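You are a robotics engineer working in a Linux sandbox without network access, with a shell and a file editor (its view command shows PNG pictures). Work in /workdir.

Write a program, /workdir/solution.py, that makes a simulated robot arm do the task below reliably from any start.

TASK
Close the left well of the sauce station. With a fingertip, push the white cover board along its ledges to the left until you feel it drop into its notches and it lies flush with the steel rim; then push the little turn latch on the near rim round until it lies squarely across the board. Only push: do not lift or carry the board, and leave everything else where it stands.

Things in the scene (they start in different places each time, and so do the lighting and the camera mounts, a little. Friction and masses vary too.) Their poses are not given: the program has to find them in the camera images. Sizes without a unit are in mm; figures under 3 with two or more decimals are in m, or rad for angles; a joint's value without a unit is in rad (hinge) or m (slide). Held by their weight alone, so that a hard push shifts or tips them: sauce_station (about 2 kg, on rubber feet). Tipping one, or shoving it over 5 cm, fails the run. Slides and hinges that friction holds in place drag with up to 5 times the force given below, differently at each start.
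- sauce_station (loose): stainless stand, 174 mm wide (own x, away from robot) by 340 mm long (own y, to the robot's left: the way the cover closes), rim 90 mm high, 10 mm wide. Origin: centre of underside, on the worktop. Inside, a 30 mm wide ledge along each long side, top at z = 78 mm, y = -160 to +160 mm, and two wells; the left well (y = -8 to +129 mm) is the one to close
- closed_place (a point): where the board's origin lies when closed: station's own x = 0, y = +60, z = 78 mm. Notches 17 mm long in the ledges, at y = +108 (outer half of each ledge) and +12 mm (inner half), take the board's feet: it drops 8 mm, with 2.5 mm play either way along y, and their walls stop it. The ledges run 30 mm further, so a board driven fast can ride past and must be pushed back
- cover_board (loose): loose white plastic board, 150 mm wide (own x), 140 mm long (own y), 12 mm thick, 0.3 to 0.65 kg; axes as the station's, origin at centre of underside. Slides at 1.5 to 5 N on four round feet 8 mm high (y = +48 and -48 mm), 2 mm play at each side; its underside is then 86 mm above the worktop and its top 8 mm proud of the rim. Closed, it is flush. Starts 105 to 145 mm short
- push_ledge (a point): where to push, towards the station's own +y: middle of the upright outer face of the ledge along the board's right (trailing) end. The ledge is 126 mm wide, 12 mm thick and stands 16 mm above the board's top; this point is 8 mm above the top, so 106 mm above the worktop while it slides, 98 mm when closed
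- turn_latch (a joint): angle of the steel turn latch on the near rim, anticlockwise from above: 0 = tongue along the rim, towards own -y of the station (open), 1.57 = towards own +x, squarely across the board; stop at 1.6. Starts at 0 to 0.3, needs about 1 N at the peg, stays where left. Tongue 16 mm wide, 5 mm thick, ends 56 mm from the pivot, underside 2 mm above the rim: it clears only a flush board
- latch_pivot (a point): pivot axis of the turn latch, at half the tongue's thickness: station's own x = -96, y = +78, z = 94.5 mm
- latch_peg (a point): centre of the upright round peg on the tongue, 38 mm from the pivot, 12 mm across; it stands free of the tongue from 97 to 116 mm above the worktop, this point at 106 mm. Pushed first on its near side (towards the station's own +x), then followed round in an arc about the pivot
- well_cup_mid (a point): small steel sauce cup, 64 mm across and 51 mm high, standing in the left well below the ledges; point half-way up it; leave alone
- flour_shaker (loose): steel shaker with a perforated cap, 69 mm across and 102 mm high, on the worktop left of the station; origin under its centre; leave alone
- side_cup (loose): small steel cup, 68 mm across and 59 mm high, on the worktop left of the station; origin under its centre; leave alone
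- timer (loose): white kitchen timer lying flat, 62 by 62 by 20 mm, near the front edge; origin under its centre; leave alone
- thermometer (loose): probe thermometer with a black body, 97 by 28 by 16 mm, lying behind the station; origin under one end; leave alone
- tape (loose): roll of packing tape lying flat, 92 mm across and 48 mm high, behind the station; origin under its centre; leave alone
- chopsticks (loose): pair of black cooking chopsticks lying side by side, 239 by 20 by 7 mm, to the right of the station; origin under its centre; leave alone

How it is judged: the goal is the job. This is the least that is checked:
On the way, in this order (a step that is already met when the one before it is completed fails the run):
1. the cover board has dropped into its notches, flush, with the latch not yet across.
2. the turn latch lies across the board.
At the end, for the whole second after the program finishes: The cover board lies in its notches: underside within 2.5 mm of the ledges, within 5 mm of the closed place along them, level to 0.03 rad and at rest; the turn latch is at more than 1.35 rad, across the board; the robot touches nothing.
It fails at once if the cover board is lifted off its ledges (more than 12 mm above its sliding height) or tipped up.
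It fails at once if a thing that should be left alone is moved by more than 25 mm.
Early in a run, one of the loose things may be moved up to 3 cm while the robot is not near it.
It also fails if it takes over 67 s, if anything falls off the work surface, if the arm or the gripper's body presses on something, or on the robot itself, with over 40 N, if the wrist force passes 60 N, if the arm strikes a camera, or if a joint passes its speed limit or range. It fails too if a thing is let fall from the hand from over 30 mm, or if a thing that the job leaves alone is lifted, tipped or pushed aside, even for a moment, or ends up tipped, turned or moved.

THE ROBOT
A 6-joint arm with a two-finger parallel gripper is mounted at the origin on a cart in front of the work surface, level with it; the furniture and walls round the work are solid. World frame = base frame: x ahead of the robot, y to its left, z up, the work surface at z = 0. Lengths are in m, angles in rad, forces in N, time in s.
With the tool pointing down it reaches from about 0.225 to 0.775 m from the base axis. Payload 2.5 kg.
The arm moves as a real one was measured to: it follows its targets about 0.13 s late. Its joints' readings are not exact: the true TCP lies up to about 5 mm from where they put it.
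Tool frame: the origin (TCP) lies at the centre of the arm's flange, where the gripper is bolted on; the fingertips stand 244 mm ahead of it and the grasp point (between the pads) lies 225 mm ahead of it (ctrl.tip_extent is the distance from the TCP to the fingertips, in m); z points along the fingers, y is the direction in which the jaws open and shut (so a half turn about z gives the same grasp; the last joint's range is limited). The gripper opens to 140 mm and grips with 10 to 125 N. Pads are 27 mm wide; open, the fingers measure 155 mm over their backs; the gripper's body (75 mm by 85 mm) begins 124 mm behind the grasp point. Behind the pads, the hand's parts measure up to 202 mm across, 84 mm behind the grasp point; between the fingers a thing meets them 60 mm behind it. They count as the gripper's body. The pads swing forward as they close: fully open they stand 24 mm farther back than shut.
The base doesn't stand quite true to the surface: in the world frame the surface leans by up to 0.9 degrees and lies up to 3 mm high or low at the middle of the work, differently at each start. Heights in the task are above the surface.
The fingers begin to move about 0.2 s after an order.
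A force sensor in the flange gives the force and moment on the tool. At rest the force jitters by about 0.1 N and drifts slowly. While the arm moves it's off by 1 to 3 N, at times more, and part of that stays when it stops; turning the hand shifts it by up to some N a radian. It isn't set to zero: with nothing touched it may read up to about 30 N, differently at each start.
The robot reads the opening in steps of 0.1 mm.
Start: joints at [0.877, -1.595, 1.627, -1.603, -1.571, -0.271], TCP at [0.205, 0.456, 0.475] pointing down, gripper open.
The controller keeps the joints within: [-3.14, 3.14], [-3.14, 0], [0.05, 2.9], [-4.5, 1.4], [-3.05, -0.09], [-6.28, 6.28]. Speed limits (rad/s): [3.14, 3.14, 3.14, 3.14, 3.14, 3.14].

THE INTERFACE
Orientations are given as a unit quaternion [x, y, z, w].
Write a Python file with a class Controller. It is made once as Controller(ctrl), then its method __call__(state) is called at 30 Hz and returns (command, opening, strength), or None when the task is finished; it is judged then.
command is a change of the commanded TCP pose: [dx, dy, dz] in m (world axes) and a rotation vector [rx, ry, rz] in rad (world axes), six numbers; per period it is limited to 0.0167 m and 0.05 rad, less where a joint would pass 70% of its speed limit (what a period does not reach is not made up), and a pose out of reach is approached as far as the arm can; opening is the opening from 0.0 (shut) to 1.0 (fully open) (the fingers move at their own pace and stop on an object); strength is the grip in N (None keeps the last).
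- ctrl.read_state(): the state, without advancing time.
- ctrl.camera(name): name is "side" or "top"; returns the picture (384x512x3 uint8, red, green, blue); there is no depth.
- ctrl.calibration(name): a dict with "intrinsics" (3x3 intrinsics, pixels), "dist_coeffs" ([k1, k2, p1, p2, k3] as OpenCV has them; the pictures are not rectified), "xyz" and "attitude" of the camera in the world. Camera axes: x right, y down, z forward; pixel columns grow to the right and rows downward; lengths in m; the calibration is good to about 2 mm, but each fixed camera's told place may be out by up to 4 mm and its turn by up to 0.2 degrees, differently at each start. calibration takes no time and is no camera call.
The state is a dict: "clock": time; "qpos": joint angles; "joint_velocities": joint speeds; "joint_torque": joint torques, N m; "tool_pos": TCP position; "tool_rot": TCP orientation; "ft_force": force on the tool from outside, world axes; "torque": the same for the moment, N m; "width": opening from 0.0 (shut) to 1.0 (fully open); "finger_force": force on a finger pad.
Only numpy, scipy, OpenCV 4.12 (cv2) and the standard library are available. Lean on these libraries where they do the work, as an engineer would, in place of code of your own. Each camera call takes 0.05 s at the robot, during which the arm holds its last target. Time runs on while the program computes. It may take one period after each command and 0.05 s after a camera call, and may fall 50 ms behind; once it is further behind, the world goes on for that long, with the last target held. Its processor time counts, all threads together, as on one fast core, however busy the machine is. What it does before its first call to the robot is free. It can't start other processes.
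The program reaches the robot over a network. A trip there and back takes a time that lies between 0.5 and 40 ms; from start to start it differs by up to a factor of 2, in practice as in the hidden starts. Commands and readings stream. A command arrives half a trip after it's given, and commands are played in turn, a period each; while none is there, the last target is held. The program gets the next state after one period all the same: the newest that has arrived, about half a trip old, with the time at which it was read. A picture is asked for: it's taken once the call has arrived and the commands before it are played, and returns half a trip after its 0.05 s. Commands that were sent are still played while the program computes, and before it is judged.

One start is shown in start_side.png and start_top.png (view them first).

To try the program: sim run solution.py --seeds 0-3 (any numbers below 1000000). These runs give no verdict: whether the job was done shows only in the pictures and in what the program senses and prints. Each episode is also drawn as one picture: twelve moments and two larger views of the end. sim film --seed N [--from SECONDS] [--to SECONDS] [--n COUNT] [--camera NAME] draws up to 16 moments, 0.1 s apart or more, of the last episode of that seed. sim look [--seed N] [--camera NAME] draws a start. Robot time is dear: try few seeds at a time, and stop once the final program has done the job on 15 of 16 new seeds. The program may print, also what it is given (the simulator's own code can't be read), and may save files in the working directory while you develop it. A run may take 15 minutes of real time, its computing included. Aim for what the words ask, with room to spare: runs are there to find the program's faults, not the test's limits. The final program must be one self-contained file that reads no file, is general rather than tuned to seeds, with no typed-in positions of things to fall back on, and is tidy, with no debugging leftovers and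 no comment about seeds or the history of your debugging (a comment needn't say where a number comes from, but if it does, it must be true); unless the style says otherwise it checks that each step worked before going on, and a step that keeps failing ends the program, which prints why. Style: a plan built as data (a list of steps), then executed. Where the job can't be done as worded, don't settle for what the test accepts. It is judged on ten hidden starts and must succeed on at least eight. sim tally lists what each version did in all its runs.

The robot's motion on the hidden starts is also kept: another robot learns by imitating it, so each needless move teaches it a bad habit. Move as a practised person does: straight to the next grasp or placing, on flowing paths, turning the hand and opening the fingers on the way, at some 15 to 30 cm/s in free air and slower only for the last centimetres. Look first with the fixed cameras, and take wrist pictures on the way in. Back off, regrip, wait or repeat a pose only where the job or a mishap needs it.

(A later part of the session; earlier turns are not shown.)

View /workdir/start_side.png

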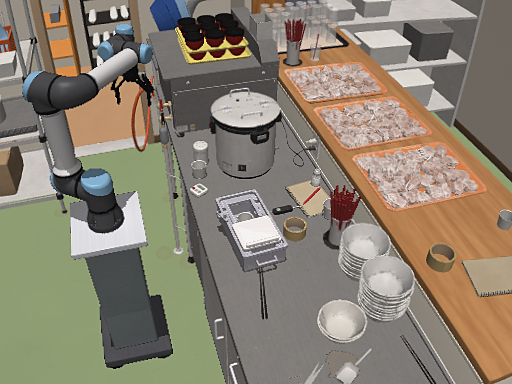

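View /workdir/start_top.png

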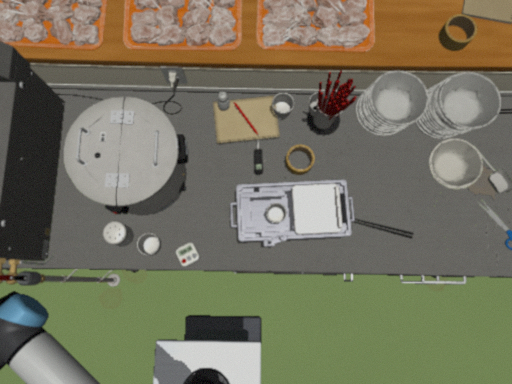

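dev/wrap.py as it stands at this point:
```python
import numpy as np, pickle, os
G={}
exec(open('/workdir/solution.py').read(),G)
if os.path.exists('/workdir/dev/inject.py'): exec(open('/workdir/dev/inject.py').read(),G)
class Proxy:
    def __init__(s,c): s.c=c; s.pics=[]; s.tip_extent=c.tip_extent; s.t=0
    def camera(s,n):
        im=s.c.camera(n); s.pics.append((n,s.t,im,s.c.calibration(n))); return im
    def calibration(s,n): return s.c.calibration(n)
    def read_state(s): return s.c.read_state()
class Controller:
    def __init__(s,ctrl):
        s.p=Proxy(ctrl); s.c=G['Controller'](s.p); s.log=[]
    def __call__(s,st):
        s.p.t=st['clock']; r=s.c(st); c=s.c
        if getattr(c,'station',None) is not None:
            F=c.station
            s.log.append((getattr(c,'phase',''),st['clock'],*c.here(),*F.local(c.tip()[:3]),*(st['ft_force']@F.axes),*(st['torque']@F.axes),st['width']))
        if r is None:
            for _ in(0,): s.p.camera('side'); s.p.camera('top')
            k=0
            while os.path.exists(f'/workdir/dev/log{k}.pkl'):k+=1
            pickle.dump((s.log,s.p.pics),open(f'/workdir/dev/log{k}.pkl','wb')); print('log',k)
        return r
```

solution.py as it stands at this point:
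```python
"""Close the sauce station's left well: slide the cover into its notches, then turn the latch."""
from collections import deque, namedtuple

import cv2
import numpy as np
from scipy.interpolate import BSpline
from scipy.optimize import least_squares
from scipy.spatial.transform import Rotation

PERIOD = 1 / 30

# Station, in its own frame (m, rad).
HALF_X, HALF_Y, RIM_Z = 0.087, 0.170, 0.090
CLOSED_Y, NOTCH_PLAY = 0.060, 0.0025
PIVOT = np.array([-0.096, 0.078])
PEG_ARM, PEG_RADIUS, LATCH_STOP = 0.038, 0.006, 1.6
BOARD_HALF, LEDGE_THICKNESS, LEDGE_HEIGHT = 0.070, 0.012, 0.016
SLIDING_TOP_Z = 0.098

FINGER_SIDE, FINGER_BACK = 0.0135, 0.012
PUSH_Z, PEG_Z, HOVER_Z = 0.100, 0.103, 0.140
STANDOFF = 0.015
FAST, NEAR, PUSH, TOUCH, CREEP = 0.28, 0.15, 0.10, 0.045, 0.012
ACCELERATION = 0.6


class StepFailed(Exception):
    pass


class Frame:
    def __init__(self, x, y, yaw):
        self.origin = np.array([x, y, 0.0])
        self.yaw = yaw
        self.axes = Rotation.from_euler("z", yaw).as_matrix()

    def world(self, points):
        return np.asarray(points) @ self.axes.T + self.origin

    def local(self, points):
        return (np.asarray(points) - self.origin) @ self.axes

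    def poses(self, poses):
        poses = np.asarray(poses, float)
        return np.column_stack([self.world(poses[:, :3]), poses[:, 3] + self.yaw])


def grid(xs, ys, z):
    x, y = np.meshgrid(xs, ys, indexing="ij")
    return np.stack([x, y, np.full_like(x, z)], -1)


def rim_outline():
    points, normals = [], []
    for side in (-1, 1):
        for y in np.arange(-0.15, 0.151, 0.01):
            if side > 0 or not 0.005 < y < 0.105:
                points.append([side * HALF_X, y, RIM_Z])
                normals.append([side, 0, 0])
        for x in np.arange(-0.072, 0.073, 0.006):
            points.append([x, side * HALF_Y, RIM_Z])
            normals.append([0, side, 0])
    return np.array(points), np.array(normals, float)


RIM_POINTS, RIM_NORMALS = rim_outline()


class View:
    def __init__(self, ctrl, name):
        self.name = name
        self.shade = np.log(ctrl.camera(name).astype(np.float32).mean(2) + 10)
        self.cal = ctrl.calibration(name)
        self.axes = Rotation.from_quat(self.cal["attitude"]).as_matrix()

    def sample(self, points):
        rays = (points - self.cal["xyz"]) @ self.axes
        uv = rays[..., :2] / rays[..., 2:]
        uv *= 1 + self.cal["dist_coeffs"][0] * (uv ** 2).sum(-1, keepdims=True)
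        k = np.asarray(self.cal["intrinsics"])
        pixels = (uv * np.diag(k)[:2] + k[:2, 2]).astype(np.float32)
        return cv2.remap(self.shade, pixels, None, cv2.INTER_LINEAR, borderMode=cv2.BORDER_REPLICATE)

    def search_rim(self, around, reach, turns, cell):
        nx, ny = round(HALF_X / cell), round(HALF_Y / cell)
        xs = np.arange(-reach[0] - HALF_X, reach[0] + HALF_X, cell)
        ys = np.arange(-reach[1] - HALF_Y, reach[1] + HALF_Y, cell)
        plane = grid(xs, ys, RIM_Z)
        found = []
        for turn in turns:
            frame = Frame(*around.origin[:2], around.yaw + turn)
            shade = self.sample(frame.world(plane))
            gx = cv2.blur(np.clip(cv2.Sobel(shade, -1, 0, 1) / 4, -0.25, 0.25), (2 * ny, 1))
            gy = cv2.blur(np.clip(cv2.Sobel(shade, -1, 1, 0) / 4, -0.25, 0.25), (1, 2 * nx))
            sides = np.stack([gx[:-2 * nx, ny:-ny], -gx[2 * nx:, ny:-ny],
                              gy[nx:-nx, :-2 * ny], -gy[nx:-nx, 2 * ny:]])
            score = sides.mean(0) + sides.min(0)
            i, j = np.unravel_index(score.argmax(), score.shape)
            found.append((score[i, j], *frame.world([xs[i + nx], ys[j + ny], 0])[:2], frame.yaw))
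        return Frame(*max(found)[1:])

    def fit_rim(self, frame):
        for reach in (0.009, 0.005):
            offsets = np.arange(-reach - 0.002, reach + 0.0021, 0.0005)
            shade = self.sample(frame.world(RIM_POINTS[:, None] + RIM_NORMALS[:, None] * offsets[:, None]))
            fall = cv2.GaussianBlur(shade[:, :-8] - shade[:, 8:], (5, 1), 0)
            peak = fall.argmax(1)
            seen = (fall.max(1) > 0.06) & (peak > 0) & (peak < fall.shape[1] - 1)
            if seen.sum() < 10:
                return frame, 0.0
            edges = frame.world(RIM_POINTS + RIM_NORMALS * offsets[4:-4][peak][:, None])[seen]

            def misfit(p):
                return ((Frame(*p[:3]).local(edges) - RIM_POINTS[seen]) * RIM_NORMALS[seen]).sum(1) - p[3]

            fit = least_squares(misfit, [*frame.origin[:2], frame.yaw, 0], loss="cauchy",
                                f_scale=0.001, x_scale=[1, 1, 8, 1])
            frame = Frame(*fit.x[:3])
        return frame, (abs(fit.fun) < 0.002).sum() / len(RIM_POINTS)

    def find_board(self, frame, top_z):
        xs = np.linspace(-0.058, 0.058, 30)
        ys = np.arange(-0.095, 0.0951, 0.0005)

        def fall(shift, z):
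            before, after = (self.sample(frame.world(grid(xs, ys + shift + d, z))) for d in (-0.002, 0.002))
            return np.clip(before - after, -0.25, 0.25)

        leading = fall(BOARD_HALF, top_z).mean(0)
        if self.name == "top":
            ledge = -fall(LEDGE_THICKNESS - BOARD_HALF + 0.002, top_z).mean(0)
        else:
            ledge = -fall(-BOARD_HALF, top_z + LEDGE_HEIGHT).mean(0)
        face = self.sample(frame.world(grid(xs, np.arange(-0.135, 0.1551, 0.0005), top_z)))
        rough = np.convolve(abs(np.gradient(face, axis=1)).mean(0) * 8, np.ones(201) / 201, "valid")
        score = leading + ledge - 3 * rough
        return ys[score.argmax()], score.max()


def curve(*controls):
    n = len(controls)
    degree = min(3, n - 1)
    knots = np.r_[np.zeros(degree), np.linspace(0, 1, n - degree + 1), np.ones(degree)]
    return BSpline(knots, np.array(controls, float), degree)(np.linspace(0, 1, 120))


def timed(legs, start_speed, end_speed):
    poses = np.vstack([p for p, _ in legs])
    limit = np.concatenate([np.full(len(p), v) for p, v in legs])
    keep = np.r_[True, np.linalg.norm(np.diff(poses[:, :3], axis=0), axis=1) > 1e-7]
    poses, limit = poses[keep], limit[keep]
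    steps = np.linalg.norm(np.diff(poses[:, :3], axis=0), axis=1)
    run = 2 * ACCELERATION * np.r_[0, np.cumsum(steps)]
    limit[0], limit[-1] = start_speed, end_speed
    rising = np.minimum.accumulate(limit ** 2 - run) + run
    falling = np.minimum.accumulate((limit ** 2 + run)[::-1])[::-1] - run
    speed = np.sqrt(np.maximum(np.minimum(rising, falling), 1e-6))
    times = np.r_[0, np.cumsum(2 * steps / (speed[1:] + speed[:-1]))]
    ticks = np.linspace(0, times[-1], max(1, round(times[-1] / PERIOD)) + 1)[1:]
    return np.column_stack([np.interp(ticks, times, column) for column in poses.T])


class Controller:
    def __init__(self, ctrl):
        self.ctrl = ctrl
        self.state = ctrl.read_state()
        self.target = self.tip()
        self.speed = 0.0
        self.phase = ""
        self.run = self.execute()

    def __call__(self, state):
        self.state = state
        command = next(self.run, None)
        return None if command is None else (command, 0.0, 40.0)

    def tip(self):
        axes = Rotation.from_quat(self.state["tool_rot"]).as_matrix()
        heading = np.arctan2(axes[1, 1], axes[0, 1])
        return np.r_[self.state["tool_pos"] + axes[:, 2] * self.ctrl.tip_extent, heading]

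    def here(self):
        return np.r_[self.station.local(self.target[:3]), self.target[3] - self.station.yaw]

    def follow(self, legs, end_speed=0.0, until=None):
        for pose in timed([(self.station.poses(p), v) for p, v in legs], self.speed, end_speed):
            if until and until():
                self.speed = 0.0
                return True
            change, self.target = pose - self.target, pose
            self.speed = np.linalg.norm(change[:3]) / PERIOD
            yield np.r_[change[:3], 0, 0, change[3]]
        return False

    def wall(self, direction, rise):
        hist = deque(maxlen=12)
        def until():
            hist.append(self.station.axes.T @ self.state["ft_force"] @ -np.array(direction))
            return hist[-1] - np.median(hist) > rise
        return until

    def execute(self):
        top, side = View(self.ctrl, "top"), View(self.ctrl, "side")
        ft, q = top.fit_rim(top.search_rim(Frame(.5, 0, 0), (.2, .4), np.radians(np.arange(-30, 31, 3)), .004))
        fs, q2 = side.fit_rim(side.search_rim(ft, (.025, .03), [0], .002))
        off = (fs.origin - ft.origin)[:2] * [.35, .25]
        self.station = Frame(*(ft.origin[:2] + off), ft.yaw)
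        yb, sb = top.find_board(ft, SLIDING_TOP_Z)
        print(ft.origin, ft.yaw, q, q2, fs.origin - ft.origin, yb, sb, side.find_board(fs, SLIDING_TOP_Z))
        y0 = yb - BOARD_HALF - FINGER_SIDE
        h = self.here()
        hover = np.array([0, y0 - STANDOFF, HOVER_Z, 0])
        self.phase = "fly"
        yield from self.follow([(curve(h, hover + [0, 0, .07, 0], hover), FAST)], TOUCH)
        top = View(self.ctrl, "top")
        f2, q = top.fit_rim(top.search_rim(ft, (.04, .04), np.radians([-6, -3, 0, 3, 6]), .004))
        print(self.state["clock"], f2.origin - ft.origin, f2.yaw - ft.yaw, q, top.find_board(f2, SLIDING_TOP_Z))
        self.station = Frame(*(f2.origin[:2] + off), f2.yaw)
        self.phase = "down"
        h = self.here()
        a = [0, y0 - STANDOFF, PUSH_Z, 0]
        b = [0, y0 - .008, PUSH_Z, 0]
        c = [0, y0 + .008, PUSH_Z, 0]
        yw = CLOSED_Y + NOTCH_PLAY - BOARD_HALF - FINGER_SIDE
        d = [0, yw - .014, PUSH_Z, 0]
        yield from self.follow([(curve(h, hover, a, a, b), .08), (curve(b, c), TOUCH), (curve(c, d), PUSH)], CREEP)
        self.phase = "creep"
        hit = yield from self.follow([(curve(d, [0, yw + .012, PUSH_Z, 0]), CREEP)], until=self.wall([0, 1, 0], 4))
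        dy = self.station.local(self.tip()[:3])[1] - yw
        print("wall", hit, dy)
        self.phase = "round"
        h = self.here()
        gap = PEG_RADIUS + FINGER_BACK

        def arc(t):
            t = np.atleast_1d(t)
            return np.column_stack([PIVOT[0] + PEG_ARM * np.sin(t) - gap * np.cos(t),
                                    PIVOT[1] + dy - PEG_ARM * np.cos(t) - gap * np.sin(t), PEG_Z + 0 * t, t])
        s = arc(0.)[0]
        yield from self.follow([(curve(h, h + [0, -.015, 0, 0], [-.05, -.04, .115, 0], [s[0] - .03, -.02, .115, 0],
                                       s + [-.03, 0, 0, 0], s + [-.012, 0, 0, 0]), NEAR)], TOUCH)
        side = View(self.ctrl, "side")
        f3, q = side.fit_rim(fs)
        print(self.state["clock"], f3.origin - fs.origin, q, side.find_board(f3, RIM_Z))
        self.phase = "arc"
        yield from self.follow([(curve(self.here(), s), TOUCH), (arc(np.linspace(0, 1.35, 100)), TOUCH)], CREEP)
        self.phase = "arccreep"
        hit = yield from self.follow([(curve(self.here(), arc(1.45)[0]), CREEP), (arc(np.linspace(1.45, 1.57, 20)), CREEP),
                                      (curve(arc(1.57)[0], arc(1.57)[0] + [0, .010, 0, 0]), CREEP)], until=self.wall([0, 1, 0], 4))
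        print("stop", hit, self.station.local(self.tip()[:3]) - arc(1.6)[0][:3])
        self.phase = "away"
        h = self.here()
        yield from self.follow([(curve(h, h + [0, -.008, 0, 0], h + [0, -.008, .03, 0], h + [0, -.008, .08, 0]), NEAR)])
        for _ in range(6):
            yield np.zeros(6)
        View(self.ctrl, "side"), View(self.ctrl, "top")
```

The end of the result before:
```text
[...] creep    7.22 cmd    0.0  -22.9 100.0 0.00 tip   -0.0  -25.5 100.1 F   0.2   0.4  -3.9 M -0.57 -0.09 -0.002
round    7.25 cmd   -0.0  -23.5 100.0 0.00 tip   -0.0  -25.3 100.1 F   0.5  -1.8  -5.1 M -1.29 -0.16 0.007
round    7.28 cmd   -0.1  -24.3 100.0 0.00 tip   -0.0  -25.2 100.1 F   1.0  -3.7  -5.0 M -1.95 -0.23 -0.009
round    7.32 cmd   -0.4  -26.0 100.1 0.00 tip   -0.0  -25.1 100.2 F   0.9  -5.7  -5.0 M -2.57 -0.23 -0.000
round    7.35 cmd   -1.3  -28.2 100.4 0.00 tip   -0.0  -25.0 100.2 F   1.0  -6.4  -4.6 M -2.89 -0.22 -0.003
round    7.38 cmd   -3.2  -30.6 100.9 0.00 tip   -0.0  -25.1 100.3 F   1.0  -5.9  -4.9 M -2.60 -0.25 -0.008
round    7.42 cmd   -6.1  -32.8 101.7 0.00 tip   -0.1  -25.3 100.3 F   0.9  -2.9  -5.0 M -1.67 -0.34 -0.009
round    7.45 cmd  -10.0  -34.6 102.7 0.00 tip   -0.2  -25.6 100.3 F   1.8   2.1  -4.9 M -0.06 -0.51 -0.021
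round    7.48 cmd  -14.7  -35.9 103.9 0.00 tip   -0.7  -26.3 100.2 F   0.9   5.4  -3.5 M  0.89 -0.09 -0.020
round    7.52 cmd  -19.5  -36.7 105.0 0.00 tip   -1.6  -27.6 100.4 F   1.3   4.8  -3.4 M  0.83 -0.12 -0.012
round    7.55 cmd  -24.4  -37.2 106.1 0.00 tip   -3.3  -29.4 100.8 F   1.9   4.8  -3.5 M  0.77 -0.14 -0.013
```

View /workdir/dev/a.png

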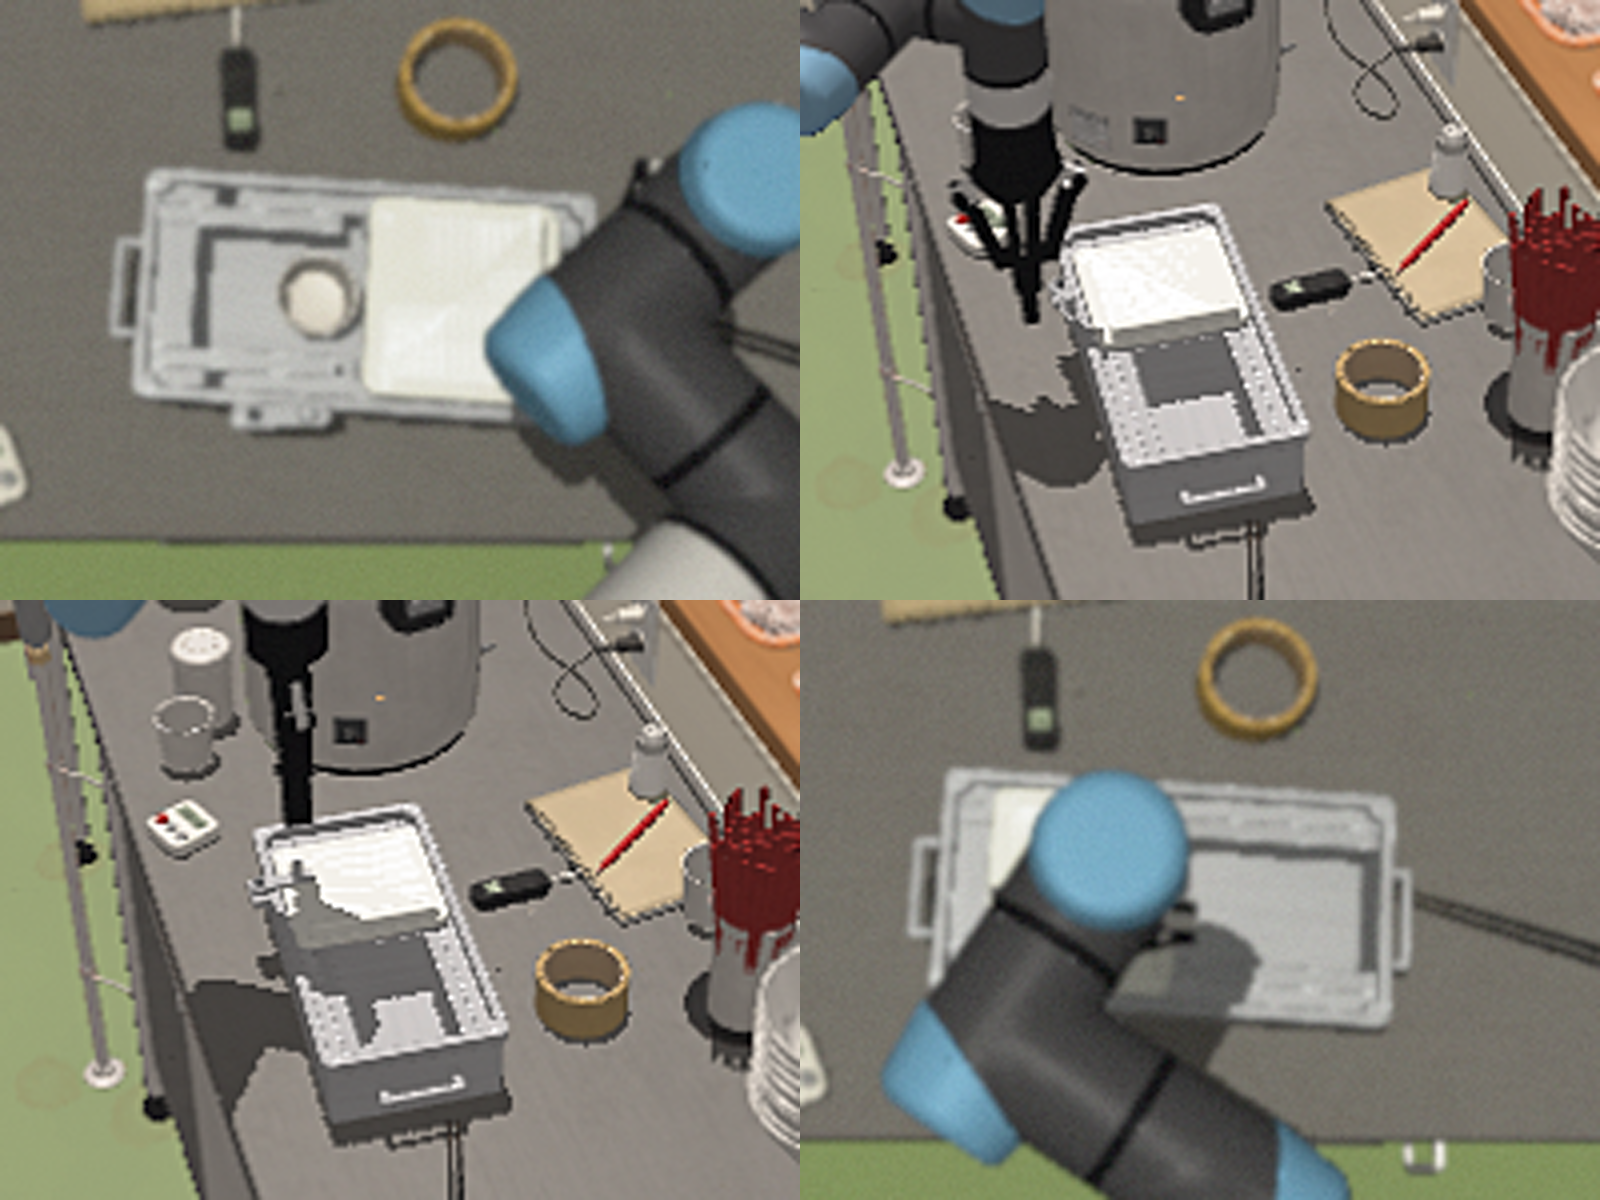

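```bash
cd /workdir; cat > solution.py <<'E'
"""Close the sauce station's left well: slide the cover into its notches, then turn the latch.

The station is found by fitting its rim in both fixed cameras. Both pushes are made with the shut
fingertips and end by touch. A fingertip pose is (x, y, z, heading), where the heading is that of
the jaws' axis; paths are laid out in the station's own frame. Units: m, rad, s, N.
"""
from collections import deque, namedtuple

import cv2
import numpy as np
from scipy.interpolate import BSpline
from scipy.optimize import least_squares
from scipy.spatial.transform import Rotation

PERIOD = 1 / 30
ATTEMPTS = 3

# The station, in its own frame.
HALF_X, HALF_Y, RIM_Z = 0.087, 0.170, 0.090
CLOSED_Y, NOTCH_PLAY = 0.060, 0.0025
BOARD_HALF, SLIDING_TOP_Z = 0.070, 0.098
LEDGE_THICKNESS, LEDGE_HEIGHT = 0.012, 0.016
PIVOT_X, PIVOT_Y = -0.096, 0.078
PEG_ARM, PEG_RADIUS, LATCH_STOP = 0.038, 0.006, 1.6

# The hand.
FINGER_SIDE, FINGER_BACK = 0.0135, 0.007  # half sizes of the shut fingertips
MOMENT_ARM = 0.34                         # wrist moment per newton of sideways fingertip force
GRIP = 40.0

# Motion.
PUSH_Z, PEG_Z, HOVER_Z, CLEAR_Z = 0.100, 0.103, 0.140, 0.170
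STANDOFF = 0.014                          # gap to a thing that covers camera and arm errors
FAST, NEAR, PUSH, LOWER, TOUCH, CREEP = 0.28, 0.18, 0.11, 0.08, 0.045, 0.011
ACCELERATION = 0.6
STOP_RISE = 2.0                           # rise in push force that marks a hard stop
PUSH_LIMIT = 12.0                         # push force that marks a jam

# Vision.
WORKSPACE_CENTRE, WORKSPACE_REACH = (0.5, 0.0), (0.2, 0.4)
SIDE_WEIGHT = np.array([0.35, 0.25])      # share of the farther, slanting camera in x and y
MIN_RIM_SEEN, MIN_BOARD_SCORE = 0.4, 0.1


class StepFailed(Exception):
    """A step did not achieve its aim; the message says why."""


def require(condition, reason):
    if not condition:
        raise StepFailed(reason)


class Frame:
    """An upright frame on the worktop."""

    def __init__(self, x, y, yaw):
        self.origin = np.array([x, y, 0.0])
        self.yaw = yaw
        self.axes = Rotation.from_euler("z", yaw).as_matrix()

    def world(self, points):
        return np.asarray(points) @ self.axes.T + self.origin

    def local(self, points):
        return (np.asarray(points) - self.origin) @ self.axes

    def shifted(self, shift):
        return Frame(*(self.origin[:2] + shift[:2]), self.yaw)


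# ---------------------------------------------------------------- vision

def grid(xs, ys, z):
    x, y = np.meshgrid(xs, ys, indexing="ij")
    return np.stack([x, y, np.full_like(x, z)], -1)


def rim_outline():
    """Points on the rim's outer edge and their outward normals, leaving out the latch."""
    points, normals = [], []
    for side in (-1, 1):
        for y in np.arange(-0.15, 0.151, 0.01):
            if side > 0 or not 0.005 < y < 0.105:
                points.append([side * HALF_X, y, RIM_Z])
                normals.append([side, 0, 0])
        for x in np.arange(-0.072, 0.073, 0.006):
            points.append([x, side * HALF_Y, RIM_Z])
            normals.append([0, side, 0])
    return np.array(points), np.array(normals, float)


RIM_POINTS, RIM_NORMALS = rim_outline()


class View:
    """One picture, as log brightness so that edge strength does not depend on the lighting."""

    def __init__(self, ctrl, name):
        self.name = name
        self.shade = np.log(ctrl.camera(name).astype(np.float32).mean(2) + 10)
        self.cal = ctrl.calibration(name)
        self.axes = Rotation.from_quat(self.cal["attitude"]).as_matrix()

    def sample(self, points):
        """Brightness at a 2-D array of world points."""
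        rays = (points - self.cal["xyz"]) @ self.axes
        uv = rays[..., :2] / rays[..., 2:]
        uv *= 1 + self.cal["dist_coeffs"][0] * (uv ** 2).sum(-1, keepdims=True)
        k = np.asarray(self.cal["intrinsics"])
        pixels = (uv * np.diag(k)[:2] + k[:2, 2]).astype(np.float32)
        return cv2.remap(self.shade, pixels, None, cv2.INTER_LINEAR, borderMode=cv2.BORDER_REPLICATE)

    def find_station(self, around, reach, turn_degrees, cell):
        """The station's frame as this camera sees it, within a reach and a turn of a given frame."""
        frame = self.search_rim(around, reach, turn_degrees, cell)
        for margin in (0.009, 0.005):
            frame, seen = self.fit_rim(frame, margin)
        require(seen > MIN_RIM_SEEN, f"the {self.name} camera shows only {seen:.0%} of the station's rim")
        return frame

    def search_rim(self, around, reach, turn_degrees, cell):
        """Coarse search for a rectangle of the rim's size that is brighter inside than outside."""
        nx, ny = round(HALF_X / cell), round(HALF_Y / cell)
        xs = np.arange(-reach[0] - HALF_X, reach[0] + HALF_X, cell)
        ys = np.arange(-reach[1] - HALF_Y, reach[1] + HALF_Y, cell)
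        plane = grid(xs, ys, RIM_Z)
        found = []
        for turn in np.radians(np.arange(-turn_degrees, turn_degrees + 1, 3)):
            frame = Frame(*around.origin[:2], around.yaw + turn)
            shade = self.sample(frame.world(plane))
            gx = cv2.blur(np.clip(cv2.Sobel(shade, -1, 0, 1) / 4, -0.25, 0.25), (2 * ny, 1))
            gy = cv2.blur(np.clip(cv2.Sobel(shade, -1, 1, 0) / 4, -0.25, 0.25), (1, 2 * nx))
            sides = np.stack([gx[:-2 * nx, ny:-ny], -gx[2 * nx:, ny:-ny],
                              gy[nx:-nx, :-2 * ny], -gy[nx:-nx, 2 * ny:]])
            score = sides.mean(0) + sides.min(0)
            i, j = np.unravel_index(score.argmax(), score.shape)
            found.append((score[i, j], *frame.world([xs[i + nx], ys[j + ny], 0])[:2], frame.yaw))
        return Frame(*max(found)[1:])

    def fit_rim(self, frame, margin):
        """Fit the frame to the edges within a margin of its rim; also gives the share that fits."""
        offsets = np.arange(-margin - 0.002, margin + 0.0021, 0.0005)
        shade = self.sample(frame.world(RIM_POINTS[:, None] + RIM_NORMALS[:, None] * offsets[:, None]))
        fall = cv2.GaussianBlur(shade[:, :-8] - shade[:, 8:], (5, 1), 0)
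        peak = fall.argmax(1)
        seen = (fall.max(1) > 0.06) & (peak > 0) & (peak < fall.shape[1] - 1)
        require(seen.any(), f"the {self.name} camera does not show the station")
        edges = frame.world(RIM_POINTS + RIM_NORMALS * offsets[4:-4][peak][:, None])[seen]

        def misfit(p):
            return ((Frame(*p[:3]).local(edges) - RIM_POINTS[seen]) * RIM_NORMALS[seen]).sum(1) - p[3]

        fit = least_squares(misfit, [*frame.origin[:2], frame.yaw, 0], loss="cauchy",
                            f_scale=0.001, x_scale=[1, 1, 8, 1])
        return Frame(*fit.x[:3]), (abs(fit.fun) < 0.002).sum() / len(RIM_POINTS)

    def find_board(self, frame, top_z):
        """The board's y in the station: a leading edge and a ledge with a plain face between them."""
        xs = np.linspace(-0.058, 0.058, 30)
        ys = np.arange(-0.095, 0.0951, 0.0005)

        def rise(shift, z):
            before, after = (self.sample(frame.world(grid(xs, ys + shift + d, z))) for d in (-0.002, 0.002))
            return np.clip(after - before, -0.25, 0.25).mean(0)

        if self.name == "top":  # each camera sees one shaded face of the ledge
            ledge = rise(LEDGE_THICKNESS - BOARD_HALF + 0.002, top_z)
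        else:
            ledge = rise(-BOARD_HALF, top_z + LEDGE_HEIGHT)
        face = self.sample(frame.world(grid(xs, np.arange(-0.135, 0.1551, 0.0005), top_z)))
        slope = np.minimum(8 * abs(np.gradient(face, axis=1)), 0.25).mean(0)
        score = ledge - rise(BOARD_HALF, top_z) - 3 * np.convolve(slope, np.ones(201) / 201, "valid")
        self.score = score
        require(score.max() > MIN_BOARD_SCORE, f"the {self.name} camera does not show the cover board")
        return ys[score.argmax()]


# ---------------------------------------------------------------- paths

def curve(*controls):
    """A smooth run of poses from the first control pose to the last."""
    degree = min(3, len(controls) - 1)
    knots = np.r_[np.zeros(degree), np.linspace(0, 1, len(controls) - degree + 1), np.ones(degree)]
    return BSpline(knots, np.array(controls, float), degree)(np.linspace(0, 1, 120))


def timed(legs, start_speed, end_speed):
    """One pose per period along legs of (poses, top speed), with limited acceleration."""
    poses = np.vstack([leg for leg, _ in legs])
    limit = np.concatenate([np.full(len(leg), speed) for leg, speed in legs])
    steps = np.linalg.norm(np.diff(poses[:, :3], axis=0), axis=1)
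    run = 2 * ACCELERATION * np.r_[0, np.cumsum(steps)]
    limit[0], limit[-1] = start_speed, end_speed
    rising = np.minimum.accumulate(limit ** 2 - run) + run
    falling = np.minimum.accumulate((limit ** 2 + run)[::-1])[::-1] - run
    speed = np.sqrt(np.maximum(np.minimum(rising, falling), 1e-6))
    times = np.r_[0, np.cumsum(2 * steps / (speed[1:] + speed[:-1]))]
    ticks = np.linspace(0, times[-1], max(1, round(times[-1] / PERIOD)) + 1)[1:]
    return np.column_stack([np.interp(ticks, times, column) for column in poses.T])


def behind_board(board_y, z=PUSH_Z):
    """The pose at which the fingertips' side touches the ledge of a board lying at board_y."""
    return np.array([0, board_y - BOARD_HALF - FINGER_SIDE, z, 0])


def behind_peg(angles):
    """The poses at which a fingertip's back lies flat against the peg at these latch angles."""
    gap = PEG_RADIUS + FINGER_BACK
    sin, cos = np.sin(angles), np.cos(angles)
    return np.stack([PIVOT_X + PEG_ARM * sin - gap * cos, PIVOT_Y - PEG_ARM * cos - gap * sin,
                     np.full_like(sin, PEG_Z), angles], -1)


# ---------------------------------------------------------------- the job

Step = namedtuple("Step", "name action recovery")


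class Controller:
    def __init__(self, ctrl):
        self.ctrl = ctrl
        self.state = ctrl.read_state()
        self.target = self.tip()  # commanded fingertip pose, in the world
        self.speed = 0.0
        self.seen = {}            # the station's frame as each camera sees it
        self.station = None       # the station's frame for the arm
        self.board_y = None
        self.free_moment = None   # wrist moment with nothing touched
        plan = [
            Step("find the station", self.find_station, None),
            Step("reach over the cover's end", self.reach_cover, self.clear_view),
            Step("push the cover home", self.push_cover, self.return_to_cover),
            Step("turn the latch", self.turn_latch, self.return_to_latch),
            Step("lift the hand clear", self.lift_clear, None),
        ]
        self.commands = self.execute(plan)

    def __call__(self, state):
        self.state = state
        command = next(self.commands, None)
        return None if command is None else (command, 0.0, GRIP)

    def execute(self, plan):
        """Run the steps in turn. Each checks its own result and is retried after its recovery."""
        for step in plan:
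            for attempt in range(ATTEMPTS):
                self.phase = step.name
                try:
                    if attempt and step.recovery:
                        yield from step.recovery()
                    yield from step.action()
                    break
                except StepFailed as failure:
                    print(f"{step.name}, attempt {attempt + 1}: {failure}")
            else:
                print(f"Stopped: could not {step.name}.")
                return
        print("Done: the cover lies in its notches and the latch is across it.")

    # ---- steps

    def find_station(self):
        top, side = View(self.ctrl, "top"), View(self.ctrl, "side")
        seen = top.find_station(Frame(*WORKSPACE_CENTRE, 0), WORKSPACE_REACH, 30, 0.004)
        self.seen = {"top": seen, "side": side.find_station(seen, (0.025, 0.03), 0, 0.002)}
        self.station = seen.shifted(SIDE_WEIGHT * (self.seen["side"].origin - seen.origin)[:2])
        self.board_y = top.find_board(seen, SLIDING_TOP_Z)
        print(self.station.origin, self.station.yaw, self.seen["side"].origin - seen.origin, self.board_y)
        yield np.zeros(6)

    def reach_cover(self):
        hover = behind_board(self.board_y - STANDOFF, HOVER_Z)
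        yield from self.follow([(curve(self.here(), hover + [0, 0, 0.07, 0], hover), FAST)], TOUCH)
        View(self.ctrl, "top")
        self.look_again("side", 0.04, 6, SLIDING_TOP_Z)

    def push_cover(self):
        start, wall = self.board_y, CLOSED_Y + NOTCH_PLAY
        lowered = behind_board(start - STANDOFF)
        lined_up = behind_board(start - STANDOFF + 0.005)
        above = behind_board(start - STANDOFF, HOVER_Z - 0.01)
        yield from self.follow([(curve(self.here(), above, above, lowered, lowered, lined_up), LOWER)], TOUCH)
        self.free_moment = self.state["torque"]

        drag = deque(maxlen=10)

        def jammed():
            drag.append(self.push_force(np.pi / 2))
            return drag[-1] > PUSH_LIMIT

        marks = [behind_board(y) for y in (start + 0.006, wall - 0.026, wall - 0.012, wall + 0.012)]
        stuck = yield from self.follow([(curve(lined_up, marks[0]), TOUCH), (curve(*marks[:2]), PUSH),
                                        (curve(*marks[1:3]), TOUCH)], CREEP, jammed)
        require(not stuck, "the cover jammed on its way")
        stop_force = np.median(drag) + STOP_RISE
        self.phase = "creep"
        felt = yield from self.follow([(curve(*marks[2:]), CREEP)],
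                                      until=lambda: self.push_force(np.pi / 2) > stop_force)
        error = self.felt_at()[1] - behind_board(wall)[1]
        print("wall", felt, error, stop_force)
        self.phase = "round"
        if felt:  # the notch wall tells the arm where the station really is along y
            self.station = self.station.shifted(error * self.station.axes[:, 1])
        yield from self.release(np.pi / 2)

        here, ready = self.here(), behind_peg(0.0) - [STANDOFF, 0, 0, 0]
        yield from self.follow([(curve(here, here - [0, 0.012, 0, 0], [-0.05, -0.038, 0.115, 0],
                                       [ready[0] - 0.014, -0.02, 0.115, 0], ready - [0.014, 0, 0, 0], ready),
                                 NEAR)], TOUCH)
        self.check_cover()

    def turn_latch(self):
        self.free_moment = self.state["torque"]
        slow_from = LATCH_STOP - 0.2
        stuck = yield from self.follow([(curve(self.here(), behind_peg(0.0)), TOUCH),
                                        (behind_peg(np.linspace(0, slow_from, 100)), TOUCH)], CREEP,
                                       lambda: self.push_force(self.felt_at()[3]) > PUSH_LIMIT)
        require(not stuck, "the latch jammed on its way")
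        drag = deque(maxlen=8)

        def at_stop():
            drag.append(self.push_force(self.felt_at()[3]))
            return drag[-1] > np.median(drag) + STOP_RISE

        end = behind_peg(LATCH_STOP)
        self.phase = "lcreep"
        felt = yield from self.follow([(behind_peg(np.linspace(slow_from, LATCH_STOP, 20)), CREEP),
                                       (curve(end, end + [0, 0.008, 0, 0]), CREEP)], until=at_stop)
        short = end[1] - self.felt_at()[1]
        print("stop", felt, short)
        yield from self.release(np.pi / 2)
        require(felt, "the latch's stop was not felt")
        require(short < 0.006, f"the latch stuck {short * 1000:.0f} mm short of its stop")

    def lift_clear(self):
        yield from self.rise(CLEAR_Z)
        while np.linalg.norm(self.felt_at()[:3] - self.here()[:3]) > 0.01:
            yield np.zeros(6)
        self.check_cover()

    # ---- recoveries

    def clear_view(self):
        yield from self.rise(CLEAR_Z)

    def return_to_cover(self):
        yield from self.rise(CLEAR_Z)

    def return_to_latch(self):
        yield from self.rise(CLEAR_Z)

    # ---- looking

    def look_again(self, camera, reach, turn_degrees, top_z):
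        view, before = View(self.ctrl, camera), self.seen[camera]
        now = view.find_station(before, (reach, reach), turn_degrees, 0.002)
        self.board_y = view.find_board(now, top_z)
        print("look %.2f" % self.state["clock"], (now.origin - before.origin).round(4), round(now.yaw - before.yaw, 3), self.board_y, view.score.max())
        self.seen[camera] = now
        self.station = Frame(*(self.station.origin + now.origin - before.origin)[:2],
                             self.station.yaw + now.yaw - before.yaw)

    def check_cover(self):
        self.look_again("side", 0.01, 0, RIM_Z)
        require(abs(self.board_y - CLOSED_Y) < NOTCH_PLAY + 0.003, "the cover is not in its notches")

    # ---- the arm

    def tip(self):
        """Measured fingertip pose in the world."""
        axes = Rotation.from_quat(self.state["tool_rot"]).as_matrix()
        return np.r_[self.state["tool_pos"] + axes[:, 2] * self.ctrl.tip_extent,
                     np.arctan2(axes[1, 1], axes[0, 1])]

    def in_station(self, pose):
        return np.r_[self.station.local(pose[:3]), pose[3] - self.station.yaw]

    def here(self):
        return self.in_station(self.target)

    def felt_at(self):
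        return self.in_station(self.tip())

    def push_force(self, direction):
        """Level force of the fingertip along a direction, from the moment (less noisy than the force)."""
        moment = (self.state["torque"] - self.free_moment) @ self.station.axes
        return (moment[1] * np.cos(direction) - moment[0] * np.sin(direction)) / MOMENT_ARM

    def command(self, pose):
        """The command that moves the target to a pose in the station's frame."""
        target = np.r_[self.station.world(pose[:3]), pose[3] + self.station.yaw]
        change, self.target = target - self.target, target
        self.speed = np.linalg.norm(change[:3]) / PERIOD
        return np.r_[change[:3], 0, 0, change[3]]

    def follow(self, legs, end_speed=0.0, until=lambda: False):
        """Move along the legs; the result is True if the condition cut the move short."""
        for pose in timed(legs, self.speed, end_speed):
            if until():
                return True
            yield self.command(pose)
        return False

    def release(self, direction):
        """Take the load off at once: the target runs ahead of the arm, so pull it back behind it."""
        back = 0.003 * np.array([np.cos(direction), np.sin(direction), 0, 0])
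        yield self.command(np.r_[self.felt_at()[:3], self.here()[3]] - back)
        self.speed = 0.0

    def rise(self, z):
        here = self.here()
        back = here - [0, 0.006, 0, 0]
        yield from self.follow([(curve(here, back, back + [0, 0, 0.01, 0], np.r_[back[:2], z, back[3]]), NEAR)])
E
cat > dev/plot.py <<'E'
import pickle,sys,numpy as np,cv2
ks=sys.argv[1:]; H=260; im=np.full((H*len(ks),1500,3),255,'u1')
for r,k in enumerate(ks):
    L,P=pickle.load(open(f'/workdir/dev/log{k}.pkl','rb'))
    A=np.array([l[1:] for l in L]); t=A[:,0]; i0=np.argmax(A[:,3]<.105)
    base=A[i0-8:i0].mean(0); y0=r*H+H-90
    for n in range(-5,16,5): cv2.line(im,(0,y0-n*11),(1500,y0-n*11),(210,)*3 if n else (120,)*3)
    for s in range(4,14): cv2.putText(im,str(s),((s-4)*160,y0+80),0,.4,(0,0,0))
    cv2.putText(im,'log '+k,(5,r*H+20),0,.6,(0,0,0))
    for v,c in((-(A[:,11]-base[11])/.34,(0,0,255)),((A[:,12]-base[12])/.34,(0,150,0)),(A[:,10]-base[10],(255,120,0)),(np.r_[0,np.linalg.norm(np.diff(A[:,5:8],axis=0),axis=1)/np.maximum(np.diff(t),.01)]*50,(0,0,0))):
        cv2.polylines(im,[np.c_[(t-4)*160,y0-v*11].astype('i4')],False,c)
cv2.imwrite('/workdir/dev/p.png',im)
E
sim run dev/wrap.py --seeds 1-5; python3 dev/plot.py 1 2 3 4 5
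```

View /workdir/dev/p.png

```text
seed 1: ran (7.72 s, 0.09 s of it while the program computed)
  peaks (forces smoothed over 0.04 s; joint_speed as a share of its limit): {'wrist_N': 2.52, 'joint_speed': 0.3}
  printed:
    [ 0.54523158 -0.19157702  0.        ] 0.06270310113643086 [ 0.00498746 -0.0104341   0.        ] -0.06949999999999998
    reach over the cover's end, attempt 1: the side camera does not show the cover board
    reach over the cover's end, attempt 2: the side camera does not show the cover board
    reach over the cover's end, attempt 3: the side camera does not show the cover board
    Stopped: could not reach over the cover's end.
    log 2
seed 2: ran (7.73 s, 0.09 s of it while the program computed)
  peaks (forces smoothed over 0.04 s; joint_speed as a share of its limit): {'wrist_N': 2.52, 'joint_speed': 0.28}
  printed:
    [ 0.53508894 -0.24476348  0.        ] -0.24892882123605356 [-0.00232639  0.00464909  0.        ] -0.05649999999999997
    reach over the cover's end, attempt 1: the side camera does not show the cover board
    reach over the cover's end, attempt 2: the side camera does not show the cover board
    reach over the cover's end, attempt 3: the side camera does not show the cover board
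    Stopped: could not reach over the cover's end.
    log 3
seed 3: ran (7.9 s, 0.09 s of it while the program computed)
  peaks (forces smoothed over 0.04 s; joint_speed as a share of its limit): {'wrist_N': 2.5, 'joint_speed': 0.3}
  printed:
    [ 0.52262919 -0.25618563  0.        ] -0.06918291316342334 [-0.00030047 -0.00991608  0.        ] -0.06949999999999998
    reach over the cover's end, attempt 1: the side camera does not show the cover board
    reach over the cover's end, attempt 2: the side camera does not show the cover board
    reach over the cover's end, attempt 3: the side camera does not show the cover board
    Stopped: could not reach over the cover's end.
    log 1
seed 4: ran (15.54 s, 0.1 s of it while the program computed)
  peaks (forces smoothed over 0.04 s; joint_speed as a share of its limit): {'wrist_N': 8.84, 'joint_speed': 0.34}
  printed:
    [ 0.52715976 -0.21307811  0.        ] -0.21481725489450748 [0.00167058 0.00114201 0.        ] -0.07149999999999998
    reach over the cover's end, attempt 1: the side camera does not show the cover board
    reach over the cover's end, attempt 2: the side camera does not show the cover board
    look 6.04 [ 0.0002 -0.0001  0.    ] 0.005 -0.07149999999999998 0.10269087796280185
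    wall True -0.0032823299203068312 2.3696348503701223
    look 10.72 [-0.0003 -0.0001  0.    ] -0.006 0.06200000000000014 0.36999438778035093
    stop True -9.331541487168915e-05
    look 14.01 [0.0002 0.0005 0.    ] -0.0 0.06150000000000014 0.3415550027848847
    Done: the cover lies in its notches and the latch is across it.
    log 4
seed 5: ran (7.72 s, 0.08 s of it while the program computed)
  peaks (forces smoothed over 0.04 s; joint_speed as a share of its limit): {'wrist_N': 2.49, 'joint_speed': 0.28}
  printed:
    [ 0.55774545 -0.2057784   0.        ] -0.18203126564850447 [-0.00132509 -0.00056705  0.        ] -0.06949999999999998
    reach over the cover's end, attempt 1: the side camera does not show the cover board
    reach over the cover's end, attempt 2: the side camera does not show the cover board
    reach over the cover's end, attempt 3: the side camera does not show the cover board
    Stopped: could not reach over the cover's end.
    log 5
seed 1 drawn, picture: /workdir/pics/film_16_1.png
seed 2 drawn, picture: /workdir/pics/film_16_2.png
seed 3 drawn, picture: /workdir/pics/film_16_3.png
seed 4 drawn, picture: /workdir/pics/film_16_4.png
seed 5 drawn, picture: /workdir/pics/film_16_5.png
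5 run
/workdir/dev/plot.py:6: RuntimeWarning: Mean of empty slice.
  base=A[i0-8:i0].mean(0); y0=r*H+H-90
numpy/_core/_methods.py:136: RuntimeWarning: invalid value encountered in divide
  ret = um.true_divide(
/workdir/dev/plot.py:11: RuntimeWarning: invalid value encountered in cast
  cv2.polylines(im,[np.c_[(t-4)*160,y0-v*11].astype('i4')],False,c)
```

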